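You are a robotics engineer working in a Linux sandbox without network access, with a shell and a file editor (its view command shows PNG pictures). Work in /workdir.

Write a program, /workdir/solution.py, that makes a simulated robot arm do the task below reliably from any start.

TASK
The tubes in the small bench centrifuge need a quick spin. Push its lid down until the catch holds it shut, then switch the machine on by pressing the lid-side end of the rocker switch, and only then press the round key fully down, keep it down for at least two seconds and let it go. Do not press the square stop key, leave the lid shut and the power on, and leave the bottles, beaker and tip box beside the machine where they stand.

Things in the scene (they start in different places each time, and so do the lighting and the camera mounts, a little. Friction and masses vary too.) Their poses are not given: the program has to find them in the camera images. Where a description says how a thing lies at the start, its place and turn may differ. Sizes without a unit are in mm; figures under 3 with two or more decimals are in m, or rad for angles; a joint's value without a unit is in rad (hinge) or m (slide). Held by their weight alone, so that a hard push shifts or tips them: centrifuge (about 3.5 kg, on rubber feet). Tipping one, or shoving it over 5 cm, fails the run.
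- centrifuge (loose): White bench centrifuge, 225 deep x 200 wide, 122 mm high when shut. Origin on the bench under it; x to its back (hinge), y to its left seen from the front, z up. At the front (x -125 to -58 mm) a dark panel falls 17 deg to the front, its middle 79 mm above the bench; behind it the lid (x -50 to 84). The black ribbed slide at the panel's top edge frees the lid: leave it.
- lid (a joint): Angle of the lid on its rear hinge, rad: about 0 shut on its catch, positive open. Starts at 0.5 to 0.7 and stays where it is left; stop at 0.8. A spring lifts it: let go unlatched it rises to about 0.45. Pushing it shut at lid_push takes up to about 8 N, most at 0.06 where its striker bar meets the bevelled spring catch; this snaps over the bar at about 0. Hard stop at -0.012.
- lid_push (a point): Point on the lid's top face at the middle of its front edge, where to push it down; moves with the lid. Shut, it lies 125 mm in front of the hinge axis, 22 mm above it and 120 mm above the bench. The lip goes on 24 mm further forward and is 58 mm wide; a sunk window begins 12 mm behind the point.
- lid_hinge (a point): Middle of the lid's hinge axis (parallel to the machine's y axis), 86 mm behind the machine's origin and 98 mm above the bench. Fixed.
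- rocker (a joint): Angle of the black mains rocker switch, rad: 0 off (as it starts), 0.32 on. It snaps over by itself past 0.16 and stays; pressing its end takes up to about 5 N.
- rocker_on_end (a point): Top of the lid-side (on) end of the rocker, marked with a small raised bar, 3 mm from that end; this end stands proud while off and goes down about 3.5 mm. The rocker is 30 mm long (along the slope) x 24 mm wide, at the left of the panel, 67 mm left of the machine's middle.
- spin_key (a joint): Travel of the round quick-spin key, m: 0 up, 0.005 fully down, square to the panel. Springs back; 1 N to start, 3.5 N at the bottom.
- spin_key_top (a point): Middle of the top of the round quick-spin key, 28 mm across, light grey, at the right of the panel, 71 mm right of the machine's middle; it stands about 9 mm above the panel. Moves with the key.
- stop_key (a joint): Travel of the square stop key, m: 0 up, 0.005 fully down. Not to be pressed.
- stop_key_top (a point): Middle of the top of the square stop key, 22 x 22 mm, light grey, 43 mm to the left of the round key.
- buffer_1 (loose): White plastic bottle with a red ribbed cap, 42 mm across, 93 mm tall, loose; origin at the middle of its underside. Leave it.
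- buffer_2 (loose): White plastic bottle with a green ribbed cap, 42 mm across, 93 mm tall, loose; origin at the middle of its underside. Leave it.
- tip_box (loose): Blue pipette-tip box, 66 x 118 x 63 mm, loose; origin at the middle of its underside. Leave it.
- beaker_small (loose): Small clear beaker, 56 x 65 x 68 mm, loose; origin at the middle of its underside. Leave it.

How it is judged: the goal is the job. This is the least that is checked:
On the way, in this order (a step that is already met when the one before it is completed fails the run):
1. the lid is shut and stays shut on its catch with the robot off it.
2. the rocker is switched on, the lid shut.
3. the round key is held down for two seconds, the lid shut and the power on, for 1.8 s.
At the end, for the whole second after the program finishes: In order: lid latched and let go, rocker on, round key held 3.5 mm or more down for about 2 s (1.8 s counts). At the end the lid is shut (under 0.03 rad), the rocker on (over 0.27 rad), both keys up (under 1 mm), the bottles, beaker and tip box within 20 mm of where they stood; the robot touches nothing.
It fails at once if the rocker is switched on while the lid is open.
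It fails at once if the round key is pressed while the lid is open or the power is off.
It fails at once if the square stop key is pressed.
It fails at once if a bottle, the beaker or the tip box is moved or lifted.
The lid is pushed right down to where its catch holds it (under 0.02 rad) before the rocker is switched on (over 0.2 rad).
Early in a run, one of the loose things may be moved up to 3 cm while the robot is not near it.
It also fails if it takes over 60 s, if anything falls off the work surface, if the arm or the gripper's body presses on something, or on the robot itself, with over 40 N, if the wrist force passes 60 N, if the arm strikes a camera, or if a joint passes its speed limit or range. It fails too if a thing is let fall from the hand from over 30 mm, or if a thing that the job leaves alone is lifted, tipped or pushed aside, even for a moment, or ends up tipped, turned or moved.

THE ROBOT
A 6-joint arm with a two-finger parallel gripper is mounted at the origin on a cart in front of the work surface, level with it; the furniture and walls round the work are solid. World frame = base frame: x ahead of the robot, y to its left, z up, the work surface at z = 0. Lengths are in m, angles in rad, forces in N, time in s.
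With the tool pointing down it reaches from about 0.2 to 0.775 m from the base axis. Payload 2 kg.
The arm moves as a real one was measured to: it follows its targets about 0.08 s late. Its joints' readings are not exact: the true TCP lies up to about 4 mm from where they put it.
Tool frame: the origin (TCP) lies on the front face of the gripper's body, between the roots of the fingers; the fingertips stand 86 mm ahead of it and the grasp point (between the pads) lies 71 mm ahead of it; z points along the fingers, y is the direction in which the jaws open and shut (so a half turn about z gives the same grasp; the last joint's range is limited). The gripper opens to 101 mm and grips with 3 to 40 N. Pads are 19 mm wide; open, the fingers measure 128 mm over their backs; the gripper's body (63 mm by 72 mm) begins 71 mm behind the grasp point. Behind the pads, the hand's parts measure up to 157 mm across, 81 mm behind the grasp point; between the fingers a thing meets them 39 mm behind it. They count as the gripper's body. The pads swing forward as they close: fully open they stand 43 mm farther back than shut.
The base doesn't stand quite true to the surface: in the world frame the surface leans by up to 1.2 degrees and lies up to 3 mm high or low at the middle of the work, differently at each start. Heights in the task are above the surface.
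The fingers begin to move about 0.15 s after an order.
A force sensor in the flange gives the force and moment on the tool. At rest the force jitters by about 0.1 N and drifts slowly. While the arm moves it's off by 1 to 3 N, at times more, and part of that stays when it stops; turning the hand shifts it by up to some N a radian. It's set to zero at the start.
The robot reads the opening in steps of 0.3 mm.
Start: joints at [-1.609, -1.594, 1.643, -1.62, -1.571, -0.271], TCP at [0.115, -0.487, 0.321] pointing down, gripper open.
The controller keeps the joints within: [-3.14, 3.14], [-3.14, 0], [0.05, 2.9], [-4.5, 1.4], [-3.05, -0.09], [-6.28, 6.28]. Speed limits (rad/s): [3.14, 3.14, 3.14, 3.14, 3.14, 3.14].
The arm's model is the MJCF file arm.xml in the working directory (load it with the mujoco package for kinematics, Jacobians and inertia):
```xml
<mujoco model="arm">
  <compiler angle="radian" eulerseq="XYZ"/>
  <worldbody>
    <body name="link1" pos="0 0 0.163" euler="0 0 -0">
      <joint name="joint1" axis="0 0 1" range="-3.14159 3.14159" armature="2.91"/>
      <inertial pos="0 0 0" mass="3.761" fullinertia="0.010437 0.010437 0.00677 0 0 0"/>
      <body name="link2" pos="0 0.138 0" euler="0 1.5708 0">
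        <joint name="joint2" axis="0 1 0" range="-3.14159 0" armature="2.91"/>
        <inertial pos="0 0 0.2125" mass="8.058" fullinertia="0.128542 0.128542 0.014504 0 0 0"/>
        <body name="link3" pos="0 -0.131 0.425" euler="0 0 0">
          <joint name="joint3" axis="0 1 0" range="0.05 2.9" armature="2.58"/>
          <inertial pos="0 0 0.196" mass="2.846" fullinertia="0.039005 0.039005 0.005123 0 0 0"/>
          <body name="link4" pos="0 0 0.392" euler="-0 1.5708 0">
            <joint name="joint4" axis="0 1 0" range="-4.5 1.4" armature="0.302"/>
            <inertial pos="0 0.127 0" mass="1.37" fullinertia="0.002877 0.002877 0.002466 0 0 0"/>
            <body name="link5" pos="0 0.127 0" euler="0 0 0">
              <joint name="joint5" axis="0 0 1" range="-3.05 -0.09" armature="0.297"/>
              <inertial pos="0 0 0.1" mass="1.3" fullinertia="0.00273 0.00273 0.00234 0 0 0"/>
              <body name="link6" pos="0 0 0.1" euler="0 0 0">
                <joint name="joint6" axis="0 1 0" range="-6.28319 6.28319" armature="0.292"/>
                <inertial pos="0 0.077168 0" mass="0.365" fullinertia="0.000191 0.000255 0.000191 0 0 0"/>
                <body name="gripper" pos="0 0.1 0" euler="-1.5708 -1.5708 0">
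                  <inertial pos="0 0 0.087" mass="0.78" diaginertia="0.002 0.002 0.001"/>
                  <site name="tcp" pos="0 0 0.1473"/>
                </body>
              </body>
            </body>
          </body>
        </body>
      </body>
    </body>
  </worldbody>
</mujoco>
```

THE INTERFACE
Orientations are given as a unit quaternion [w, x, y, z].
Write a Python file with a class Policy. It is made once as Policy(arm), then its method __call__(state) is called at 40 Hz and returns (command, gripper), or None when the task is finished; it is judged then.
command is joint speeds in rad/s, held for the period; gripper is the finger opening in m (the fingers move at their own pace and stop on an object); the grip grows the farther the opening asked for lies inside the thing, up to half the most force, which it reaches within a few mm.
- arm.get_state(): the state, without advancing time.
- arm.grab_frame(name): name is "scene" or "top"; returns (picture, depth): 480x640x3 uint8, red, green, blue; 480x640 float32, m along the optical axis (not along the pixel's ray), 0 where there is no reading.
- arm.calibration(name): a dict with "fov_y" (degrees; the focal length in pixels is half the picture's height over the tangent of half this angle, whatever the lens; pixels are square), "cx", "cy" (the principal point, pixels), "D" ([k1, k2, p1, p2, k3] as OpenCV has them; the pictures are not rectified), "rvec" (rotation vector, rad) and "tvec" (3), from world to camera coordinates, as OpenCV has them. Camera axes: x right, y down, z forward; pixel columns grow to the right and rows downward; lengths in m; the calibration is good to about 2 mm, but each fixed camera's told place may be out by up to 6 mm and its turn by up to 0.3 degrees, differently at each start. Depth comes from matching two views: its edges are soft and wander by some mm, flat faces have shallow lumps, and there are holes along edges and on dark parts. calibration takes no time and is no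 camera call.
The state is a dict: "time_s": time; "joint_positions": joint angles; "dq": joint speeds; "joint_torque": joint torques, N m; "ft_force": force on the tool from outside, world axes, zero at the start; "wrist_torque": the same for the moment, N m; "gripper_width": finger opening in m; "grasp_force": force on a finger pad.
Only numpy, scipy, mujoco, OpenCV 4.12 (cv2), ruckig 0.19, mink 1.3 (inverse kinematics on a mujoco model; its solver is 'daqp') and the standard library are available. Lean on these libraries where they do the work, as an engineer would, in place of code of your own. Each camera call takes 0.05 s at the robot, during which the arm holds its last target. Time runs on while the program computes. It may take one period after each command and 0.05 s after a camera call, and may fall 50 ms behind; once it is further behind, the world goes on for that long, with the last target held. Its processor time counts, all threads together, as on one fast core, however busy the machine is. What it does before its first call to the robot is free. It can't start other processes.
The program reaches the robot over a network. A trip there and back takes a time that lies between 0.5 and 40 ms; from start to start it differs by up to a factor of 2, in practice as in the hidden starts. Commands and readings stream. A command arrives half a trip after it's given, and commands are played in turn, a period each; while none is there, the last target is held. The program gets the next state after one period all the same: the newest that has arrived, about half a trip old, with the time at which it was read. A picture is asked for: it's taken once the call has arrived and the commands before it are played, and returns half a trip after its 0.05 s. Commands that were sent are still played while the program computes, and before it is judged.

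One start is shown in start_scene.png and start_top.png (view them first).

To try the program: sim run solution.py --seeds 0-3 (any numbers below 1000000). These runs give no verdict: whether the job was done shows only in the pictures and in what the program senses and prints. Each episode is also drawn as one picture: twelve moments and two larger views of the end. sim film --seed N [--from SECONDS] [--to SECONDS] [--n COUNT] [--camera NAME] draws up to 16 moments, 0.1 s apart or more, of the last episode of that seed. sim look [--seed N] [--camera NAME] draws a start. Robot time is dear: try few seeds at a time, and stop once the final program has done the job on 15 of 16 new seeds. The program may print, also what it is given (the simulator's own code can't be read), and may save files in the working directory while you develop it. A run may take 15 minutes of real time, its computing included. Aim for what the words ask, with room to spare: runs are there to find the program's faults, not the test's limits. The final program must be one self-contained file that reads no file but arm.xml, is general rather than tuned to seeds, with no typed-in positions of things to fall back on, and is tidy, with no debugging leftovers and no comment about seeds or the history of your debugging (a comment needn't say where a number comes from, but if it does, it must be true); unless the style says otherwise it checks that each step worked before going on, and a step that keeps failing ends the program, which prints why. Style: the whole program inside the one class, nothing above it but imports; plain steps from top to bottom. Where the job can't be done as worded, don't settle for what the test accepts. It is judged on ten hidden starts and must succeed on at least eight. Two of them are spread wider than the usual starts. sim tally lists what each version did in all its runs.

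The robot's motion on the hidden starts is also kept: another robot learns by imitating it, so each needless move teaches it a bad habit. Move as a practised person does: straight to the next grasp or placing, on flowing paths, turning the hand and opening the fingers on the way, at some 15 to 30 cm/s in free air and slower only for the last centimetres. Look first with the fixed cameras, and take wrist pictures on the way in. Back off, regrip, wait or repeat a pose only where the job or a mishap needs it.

View /workdir/start_scene.png

View /workdir/start_top.png

```bash
cd /workdir; ls -la; sim --help; sim run --help; sim look --help; sim film --help; nproc; python -V
```

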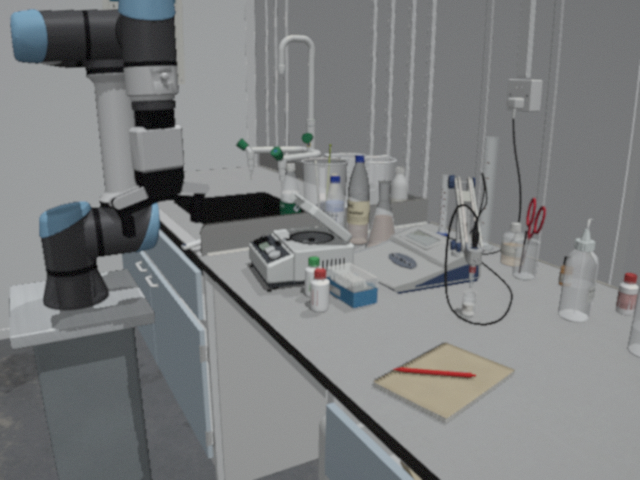

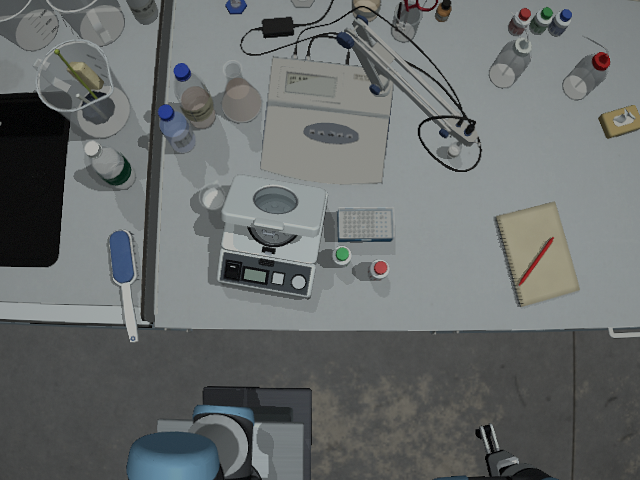

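```text
total 796
drwxr-xr-x  3 agent agent   4096 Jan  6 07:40 .
drwxr-xr-x 23 root  root    4096 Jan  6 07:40 ..
-rw-r--r--  1 agent agent   1909 Jan  1  1970 arm.xml
drwxr-xr-x  2 agent agent   4096 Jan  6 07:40 pics
-rw-r--r--  1 agent agent 410552 Jan  1  1970 start_scene.png
-rw-r--r--  1 agent agent 384836 Jan  1  1970 start_top.png
usage: sim [-h] {run,look,film,tally} ...

positional arguments:
  {run,look,film,tally}

options:
  -h, --help            show this help message and exit
usage: sim run [-h] [--seeds SEEDS] [--film] program

positional arguments:
  program

options:
  -h, --help     show this help message and exit
  --seeds SEEDS
  --film
usage: sim look [-h] [--seed SEED] [--camera CAMERA]

options:
  -h, --help       show this help message and exit
  --seed SEED
  --camera CAMERA
usage: sim film [-h] [--seed SEED] [--from START] [--to STOP] [--n N]
                [--camera CAMERA]

options:
  -h, --help       show this help message and exit
  --seed SEED
  --from START
  --to STOP
  --n N
  --camera CAMERA
4
Python 3.13.15
```

```bash
cd /workdir; for s in 1 2 3; do sim look --seed $s; done; sim look --seed 1 --camera top; ls -la . pics; sim tally
```

```text
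picture: /workdir/pics/look_1.png
picture: /workdir/pics/look_2.png
picture: /workdir/pics/look_3.png
picture: /workdir/pics/look_4.png
.:
total 796
drwxr-xr-x  3 agent agent   4096 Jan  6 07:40 .
drwxr-xr-x 23 root  root    4096 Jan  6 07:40 ..
-rw-r--r--  1 agent agent   1909 Jan  1  1970 arm.xml
drwxr-xr-x  2 agent agent   4096 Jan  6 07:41 pics
-rw-r--r--  1 agent agent 410552 Jan  1  1970 start_scene.png
-rw-r--r--  1 agent agent 384836 Jan  1  1970 start_top.png

pics:
total 1580
drwxr-xr-x 2 agent agent   4096 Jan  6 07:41 .
drwxr-xr-x 3 agent agent   4096 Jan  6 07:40 ..
-rw-r--r-- 1 agent agent 403351 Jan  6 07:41 look_1.png
-rw-r--r-- 1 agent agent 405547 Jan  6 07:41 look_2.png
-rw-r--r-- 1 agent agent 410222 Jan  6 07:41 look_3.png
-rw-r--r-- 1 agent agent 377059 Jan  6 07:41 look_4.png
no runs yet
```

View /workdir/pics/look_1.png

View /workdir/pics/look_4.png

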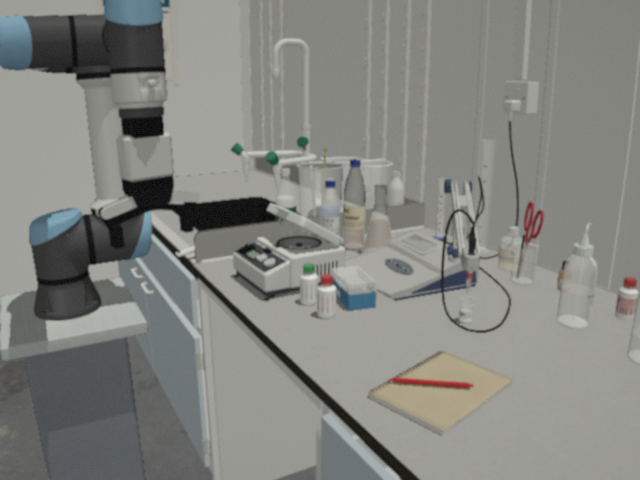

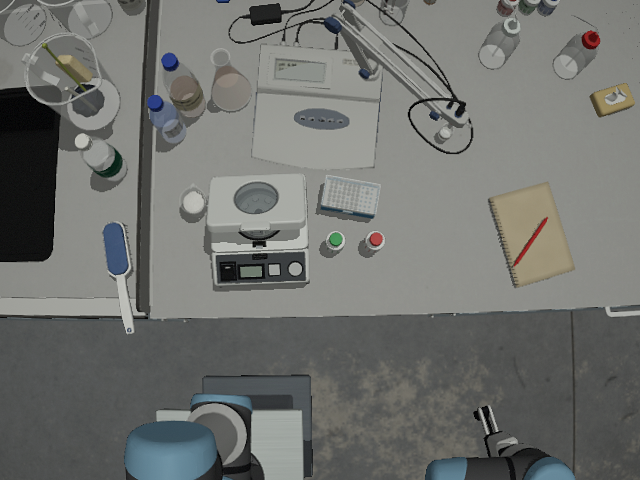

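```bash
cd /workdir; mkdir -p data; cat > grab.py <<'E'
import numpy as np, pickle, time, os
class Policy:
    def __init__(s, arm):
        s.arm=arm
    def __call__(s, st):
        d={'st':st}
        for n in ('top','scene'):
            d[n]=[s.arm.grab_frame(n) for _ in range(3)]
            d[n+'_cal']=s.arm.calibration(n)
        print(st, d['top_cal'], d['scene_cal'], s.arm.get_state()['time_s'])
        pickle.dump(d,open('/workdir/data/g_%d.pkl'%time.time_ns(),'wb'))
        return None
E
sim run grab.py --seeds 0-7; ls data
```

```text
seed 0: ran (1.6 s)
  peaks (forces smoothed over 0.04 s; joint_speed as a share of its limit): {'wrist_N': 0.02, 'joint_speed': 0.0}
  printed:
    {'time_s': 0.0, 'joint_positions': array([-1.609296, -1.5939  ,  1.6434  , -1.6203  , -1.5708  , -0.271308]), 'dq': array([ 0.00151744, -0.00095911, -0.00362643, -0.00063283, -0.00310345,
            0.00024756]), 'joint_torque': array([-1.45728244e-01, -2.09328981e+01, -2.25597038e+01, -2.43889122e+00,
            2.03165249e-03,  3.32953230e-03]), 'ft_force': array([0., 0., 0.]), 'wrist_torque': array([-6.17132682e-05, -8.68325400e-04,  5.25259065e-04]), 'grasp_force': 0.0, 'gripper_width': 0.100925} {'fov_y': 39.91545862605588, 'cx': 314.3480357793532, 'cy': 233.5887399256534, 'D': array([-0.24522706,  0.        ,  0.        ,  0.        ,  0.        ]), 'rvec': array([ 2.1335358 , -2.1295349 ,  0.16592103]), 'tvec': array([-0.16976914,  0.55518365,  1.36339213])} {'fov_y': 46.76612249788767, 'cx': 311.4229982371591, 'cy': 239.98706381923878, 'D': array([-0.12326792,  0.        ,  0.        ,  0.        ,  0.        ]), 'rvec': array([ 1.78677787, -0.47733458,  0.31206625]), 'tvec': array([-0.54367137,  0.17206604,  1.2794123 ])} 0.3
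seed 1: ran (1.6 s)
  peaks (forces smoothed over 0.04 s; joint_speed as a share of its limit): {'wrist_N': 0.03, 'joint_speed': 0.0}
  printed:
    {'time_s': 0.0, 'joint_positions': array([-1.609296, -1.5939  ,  1.6434  , -1.6203  , -1.5708  , -0.271296]), 'dq': array([-8.95288758e-04,  6.19876601e-04, -2.59206740e-03,  5.90935623e-05,
            3.17042237e-03,  2.39289944e-03]), 'joint_torque': array([ 3.99898952e-01, -2.14815381e+01, -2.25197108e+01, -2.41524664e+00,
            3.81399139e-02,  7.73687783e-03]), 'ft_force': array([0., 0., 0.]), 'wrist_torque': array([0.01006439, 0.0067092 , 0.00379237]), 'grasp_force': 0.0, 'gripper_width': 0.100925} {'fov_y': 39.91545862605588, 'cx': 314.3480357793532, 'cy': 233.5887399256534, 'D': array([-0.24522706,  0.        ,  0.        ,  0.        ,  0.        ]), 'rvec': array([ 2.14033806, -2.18077877,  0.14093007]), 'tvec': array([-0.17594323,  0.52490395,  1.37482704])} {'fov_y': 46.76612249788767, 'cx': 311.4229982371591, 'cy': 239.98706381923878, 'D': array([-0.12326792,  0.        ,  0.        ,  0.        ,  0.        ]), 'rvec': array([ 1.81331342, -0.47176303,  0.32775372]), 'tvec': array([-0.56580593,  0.16472034,  1.25354411])} 0.3
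seed 2: ran (1.6 s)
  peaks (forces smoothed over 0.04 s; joint_speed as a share of its limit): {'wrist_N': 0.03, 'joint_speed': 0.0}
  printed:
    {'time_s': 0.0, 'joint_positions': array([-1.609296, -1.5939  ,  1.6434  , -1.6203  , -1.5708  , -0.271296]), 'dq': array([-0.00098738, -0.00141156,  0.00201601,  0.00131883,  0.00196745,
           -0.00200891]), 'joint_torque': array([-2.73979561e-01, -2.08288878e+01, -2.25659782e+01, -2.44317682e+00,
           -3.95367993e-03, -5.96674318e-03]), 'ft_force': array([0., 0., 0.]), 'wrist_torque': array([-0.0001545 ,  0.00146214,  0.00110259]), 'grasp_force': 0.0, 'gripper_width': 0.100925} {'fov_y': 39.91545862605588, 'cx': 314.3480357793532, 'cy': 233.5887399256534, 'D': array([-0.24522706,  0.        ,  0.        ,  0.        ,  0.        ]), 'rvec': array([ 2.09433096, -2.15989971,  0.15421231]), 'tvec': array([-0.1639255 ,  0.54427492,  1.38813142])} {'fov_y': 46.76612249788767, 'cx': 311.4229982371591, 'cy': 239.98706381923878, 'D': array([-0.12326792,  0.        ,  0.        ,  0.        ,  0.        ]), 'rvec': array([ 1.80140713, -0.45000696,  0.34343898]), 'tvec': array([-0.55320395,  0.14401897,  1.28084028])} 0.3
seed 3: ran (1.61 s)
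  peaks (forces smoothed over 0.04 s; joint_speed as a share of its limit): {'wrist_N': 0.02, 'joint_speed': 0.0}
  printed:
    {'time_s': 0.0, 'joint_positions': array([-1.609296, -1.5939  ,  1.6434  , -1.6203  , -1.5708  , -0.271296]), 'dq': array([-0.00151489,  0.00181417, -0.00047703,  0.00173462, -0.00130546,
           -0.00165012]), 'joint_torque': array([-5.15656996e-01, -2.11533570e+01, -2.25464574e+01, -2.42142482e+00,
           -2.83982810e-02, -1.15504182e-03]), 'ft_force': array([0., 0., 0.]), 'wrist_torque': array([-0.00792313,  0.00124098,  0.00604   ]), 'grasp_force': 0.0, 'gripper_width': 0.100925} {'fov_y': 39.91545862605588, 'cx': 314.3480357793532, 'cy': 233.5887399256534, 'D': array([-0.24522706,  0.        ,  0.        ,  0.        ,  0.        ]), 'rvec': array([ 2.11580311, -2.14373693,  0.16840256]), 'tvec': array([-0.17381774,  0.5358548 ,  1.37595212])} {'fov_y': 46.76612249788767, 'cx': 311.4229982371591, 'cy': 239.98706381923878, 'D': array([-0.12326792,  0.        ,  0.        ,  0.        ,  0.        ]), 'rvec': array([ 1.80856697, -0.40613071,  0.36745063]), 'tvec': array([-0.54438096,  0.13327634,  1.27041877])} 0.3083
seed 4: ran (1.61 s)
  peaks (forces smoothed over 0.04 s; joint_speed as a share of its limit): {'wrist_N': 0.04, 'joint_speed': 0.0}
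  printed:
    {'time_s': 0.0, 'joint_positions': array([-1.609296, -1.5939  ,  1.6434  , -1.6203  , -1.5708  , -0.271296]), 'dq': array([-0.00037397,  0.00077221, -0.00062018, -0.00244712, -0.00146056,
            0.00042983]), 'joint_torque': array([ 3.27936324e-01, -2.15910618e+01, -2.25217359e+01, -2.40982097e+00,
            1.38579135e-02, -4.53567323e-03]), 'ft_force': array([0., 0., 0.]), 'wrist_torque': array([ 0.0014055 , -0.00262876,  0.01230129]), 'grasp_force': 0.0, 'gripper_width': 0.100925} {'fov_y': 39.91545862605588, 'cx': 314.3480357793532, 'cy': 233.5887399256534, 'D': array([-0.24522706,  0.        ,  0.        ,  0.        ,  0.        ]), 'rvec': array([ 2.11087044, -2.17939627,  0.17748522]), 'tvec': array([-0.17279175,  0.56506637,  1.35651179])} {'fov_y': 46.76612249788767, 'cx': 311.4229982371591, 'cy': 239.98706381923878, 'D': array([-0.12326792,  0.        ,  0.        ,  0.        ,  0.        ]), 'rvec': array([ 1.84089508, -0.46712186,  0.33182002]), 'tvec': array([-0.55935165,  0.15050587,  1.26345104])} 0.3083
seed 5: ran (1.6 s)
  peaks (forces smoothed over 0.04 s; joint_speed as a share of its limit): {'wrist_N': 0.03, 'joint_speed': 0.0}
  printed:
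    {'time_s': 0.0, 'joint_positions': array([-1.609296, -1.5939  ,  1.6434  , -1.6203  , -1.5708  , -0.271308]), 'dq': array([ 0.00040862,  0.00294617, -0.00103989, -0.00281866,  0.00098018,
           -0.00011796]), 'joint_torque': array([-2.38429764e-01, -2.07168018e+01, -2.25835961e+01, -2.44188496e+00,
           -6.48920616e-03,  3.80952712e-03]), 'ft_force': array([0., 0., 0.]), 'wrist_torque': array([-0.01183865, -0.00416378, -0.00101   ]), 'grasp_force': 0.0, 'gripper_width': 0.100925} {'fov_y': 39.91545862605588, 'cx': 314.3480357793532, 'cy': 233.5887399256534, 'D': array([-0.24522706,  0.        ,  0.        ,  0.        ,  0.        ]), 'rvec': array([ 2.10261308, -2.14740278,  0.16730846]), 'tvec': array([-0.17332201,  0.54929838,  1.38224263])} {'fov_y': 46.76612249788767, 'cx': 311.4229982371591, 'cy': 239.98706381923878, 'D': array([-0.12326792,  0.        ,  0.        ,  0.        ,  0.        ]), 'rvec': array([ 1.77166175, -0.4754084 ,  0.33657595]), 'tvec': array([-0.55966298,  0.18602608,  1.24120839])} 0.3
seed 6: ran (1.6 s)
  peaks (forces smoothed over 0.04 s; joint_speed as a share of its limit): {'wrist_N': 0.03, 'joint_speed': 0.0}
  printed:
    {'time_s': 0.0, 'joint_positions': array([-1.609296, -1.5939  ,  1.6434  , -1.6203  , -1.5708  , -0.271296]), 'dq': array([-0.00226908,  0.0023725 ,  0.00011669, -0.00086536, -0.00129348,
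            0.00067773]), 'joint_torque': array([ 2.73563719e-01, -2.13014686e+01, -2.25379069e+01, -2.41360081e+00,
            3.39778922e-02,  3.74312686e-03]), 'ft_force': array([0., 0., 0.]), 'wrist_torque': array([ 0.00146428, -0.00792261,  0.00546293]), 'grasp_force': 0.0, 'gripper_width': 0.100925} {'fov_y': 39.91545862605588, 'cx': 314.3480357793532, 'cy': 233.5887399256534, 'D': array([-0.24522706,  0.        ,  0.        ,  0.        ,  0.        ]), 'rvec': array([ 2.16915646, -2.11926478,  0.14611455]), 'tvec': array([-0.20229779,  0.52910707,  1.39982042])} {'fov_y': 46.76612249788767, 'cx': 311.4229982371591, 'cy': 239.98706381923878, 'D': array([-0.12326792,  0.        ,  0.        ,  0.        ,  0.        ]), 'rvec': array([ 1.80967289, -0.48206518,  0.31198978]), 'tvec': array([-0.55305835,  0.19275339,  1.25566651])} 0.3
seed 7: ran (1.6 s)
  peaks (forces smoothed over 0.04 s; joint_speed as a share of its limit): {'wrist_N': 0.04, 'joint_speed': 0.0}
  printed:
    {'time_s': 0.0, 'joint_positions': array([-1.609296, -1.5939  ,  1.6434  , -1.6203  , -1.5708  , -0.271296]), 'dq': array([-0.00099104,  0.00043588,  0.00050438, -0.00014843,  0.00315735,
           -0.00258542]), 'joint_torque': array([-4.39630138e-01, -2.07164601e+01, -2.25789178e+01, -2.42891995e+00,
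           -2.00266939e-02, -1.14988314e-02]), 'ft_force': array([0., 0., 0.]), 'wrist_torque': array([ 0.0093362 , -0.00325421, -0.00862015]), 'grasp_force': 0.0, 'gripper_width': 0.100925} {'fov_y': 39.91545862605588, 'cx': 314.3480357793532, 'cy': 233.5887399256534, 'D': array([-0.24522706,  0.        ,  0.        ,  0.        ,  0.        ]), 'rvec': array([ 2.12791233, -2.16025618,  0.17959091]), 'tvec': array([-0.19809975,  0.53397724,  1.35460497])} {'fov_y': 46.76612249788767, 'cx': 311.4229982371591, 'cy': 239.98706381923878, 'D': array([-0.12326792,  0.        ,  0.        ,  0.        ,  0.        ]), 'rvec': array([ 1.76257572, -0.47764191,  0.3530392 ]), 'tvec': array([-0.56411429,  0.18058296,  1.2600137 ])} 0.3
8 run
g_1799221310976557685.pkl
g_1799221311154231332.pkl
g_1799221311167229472.pkl
g_1799221311538008927.pkl
g_1799221319436885936.pkl
g_1799221319834848441.pkl
g_1799221319904933861.pkl
g_1799221320905072517.pkl
```

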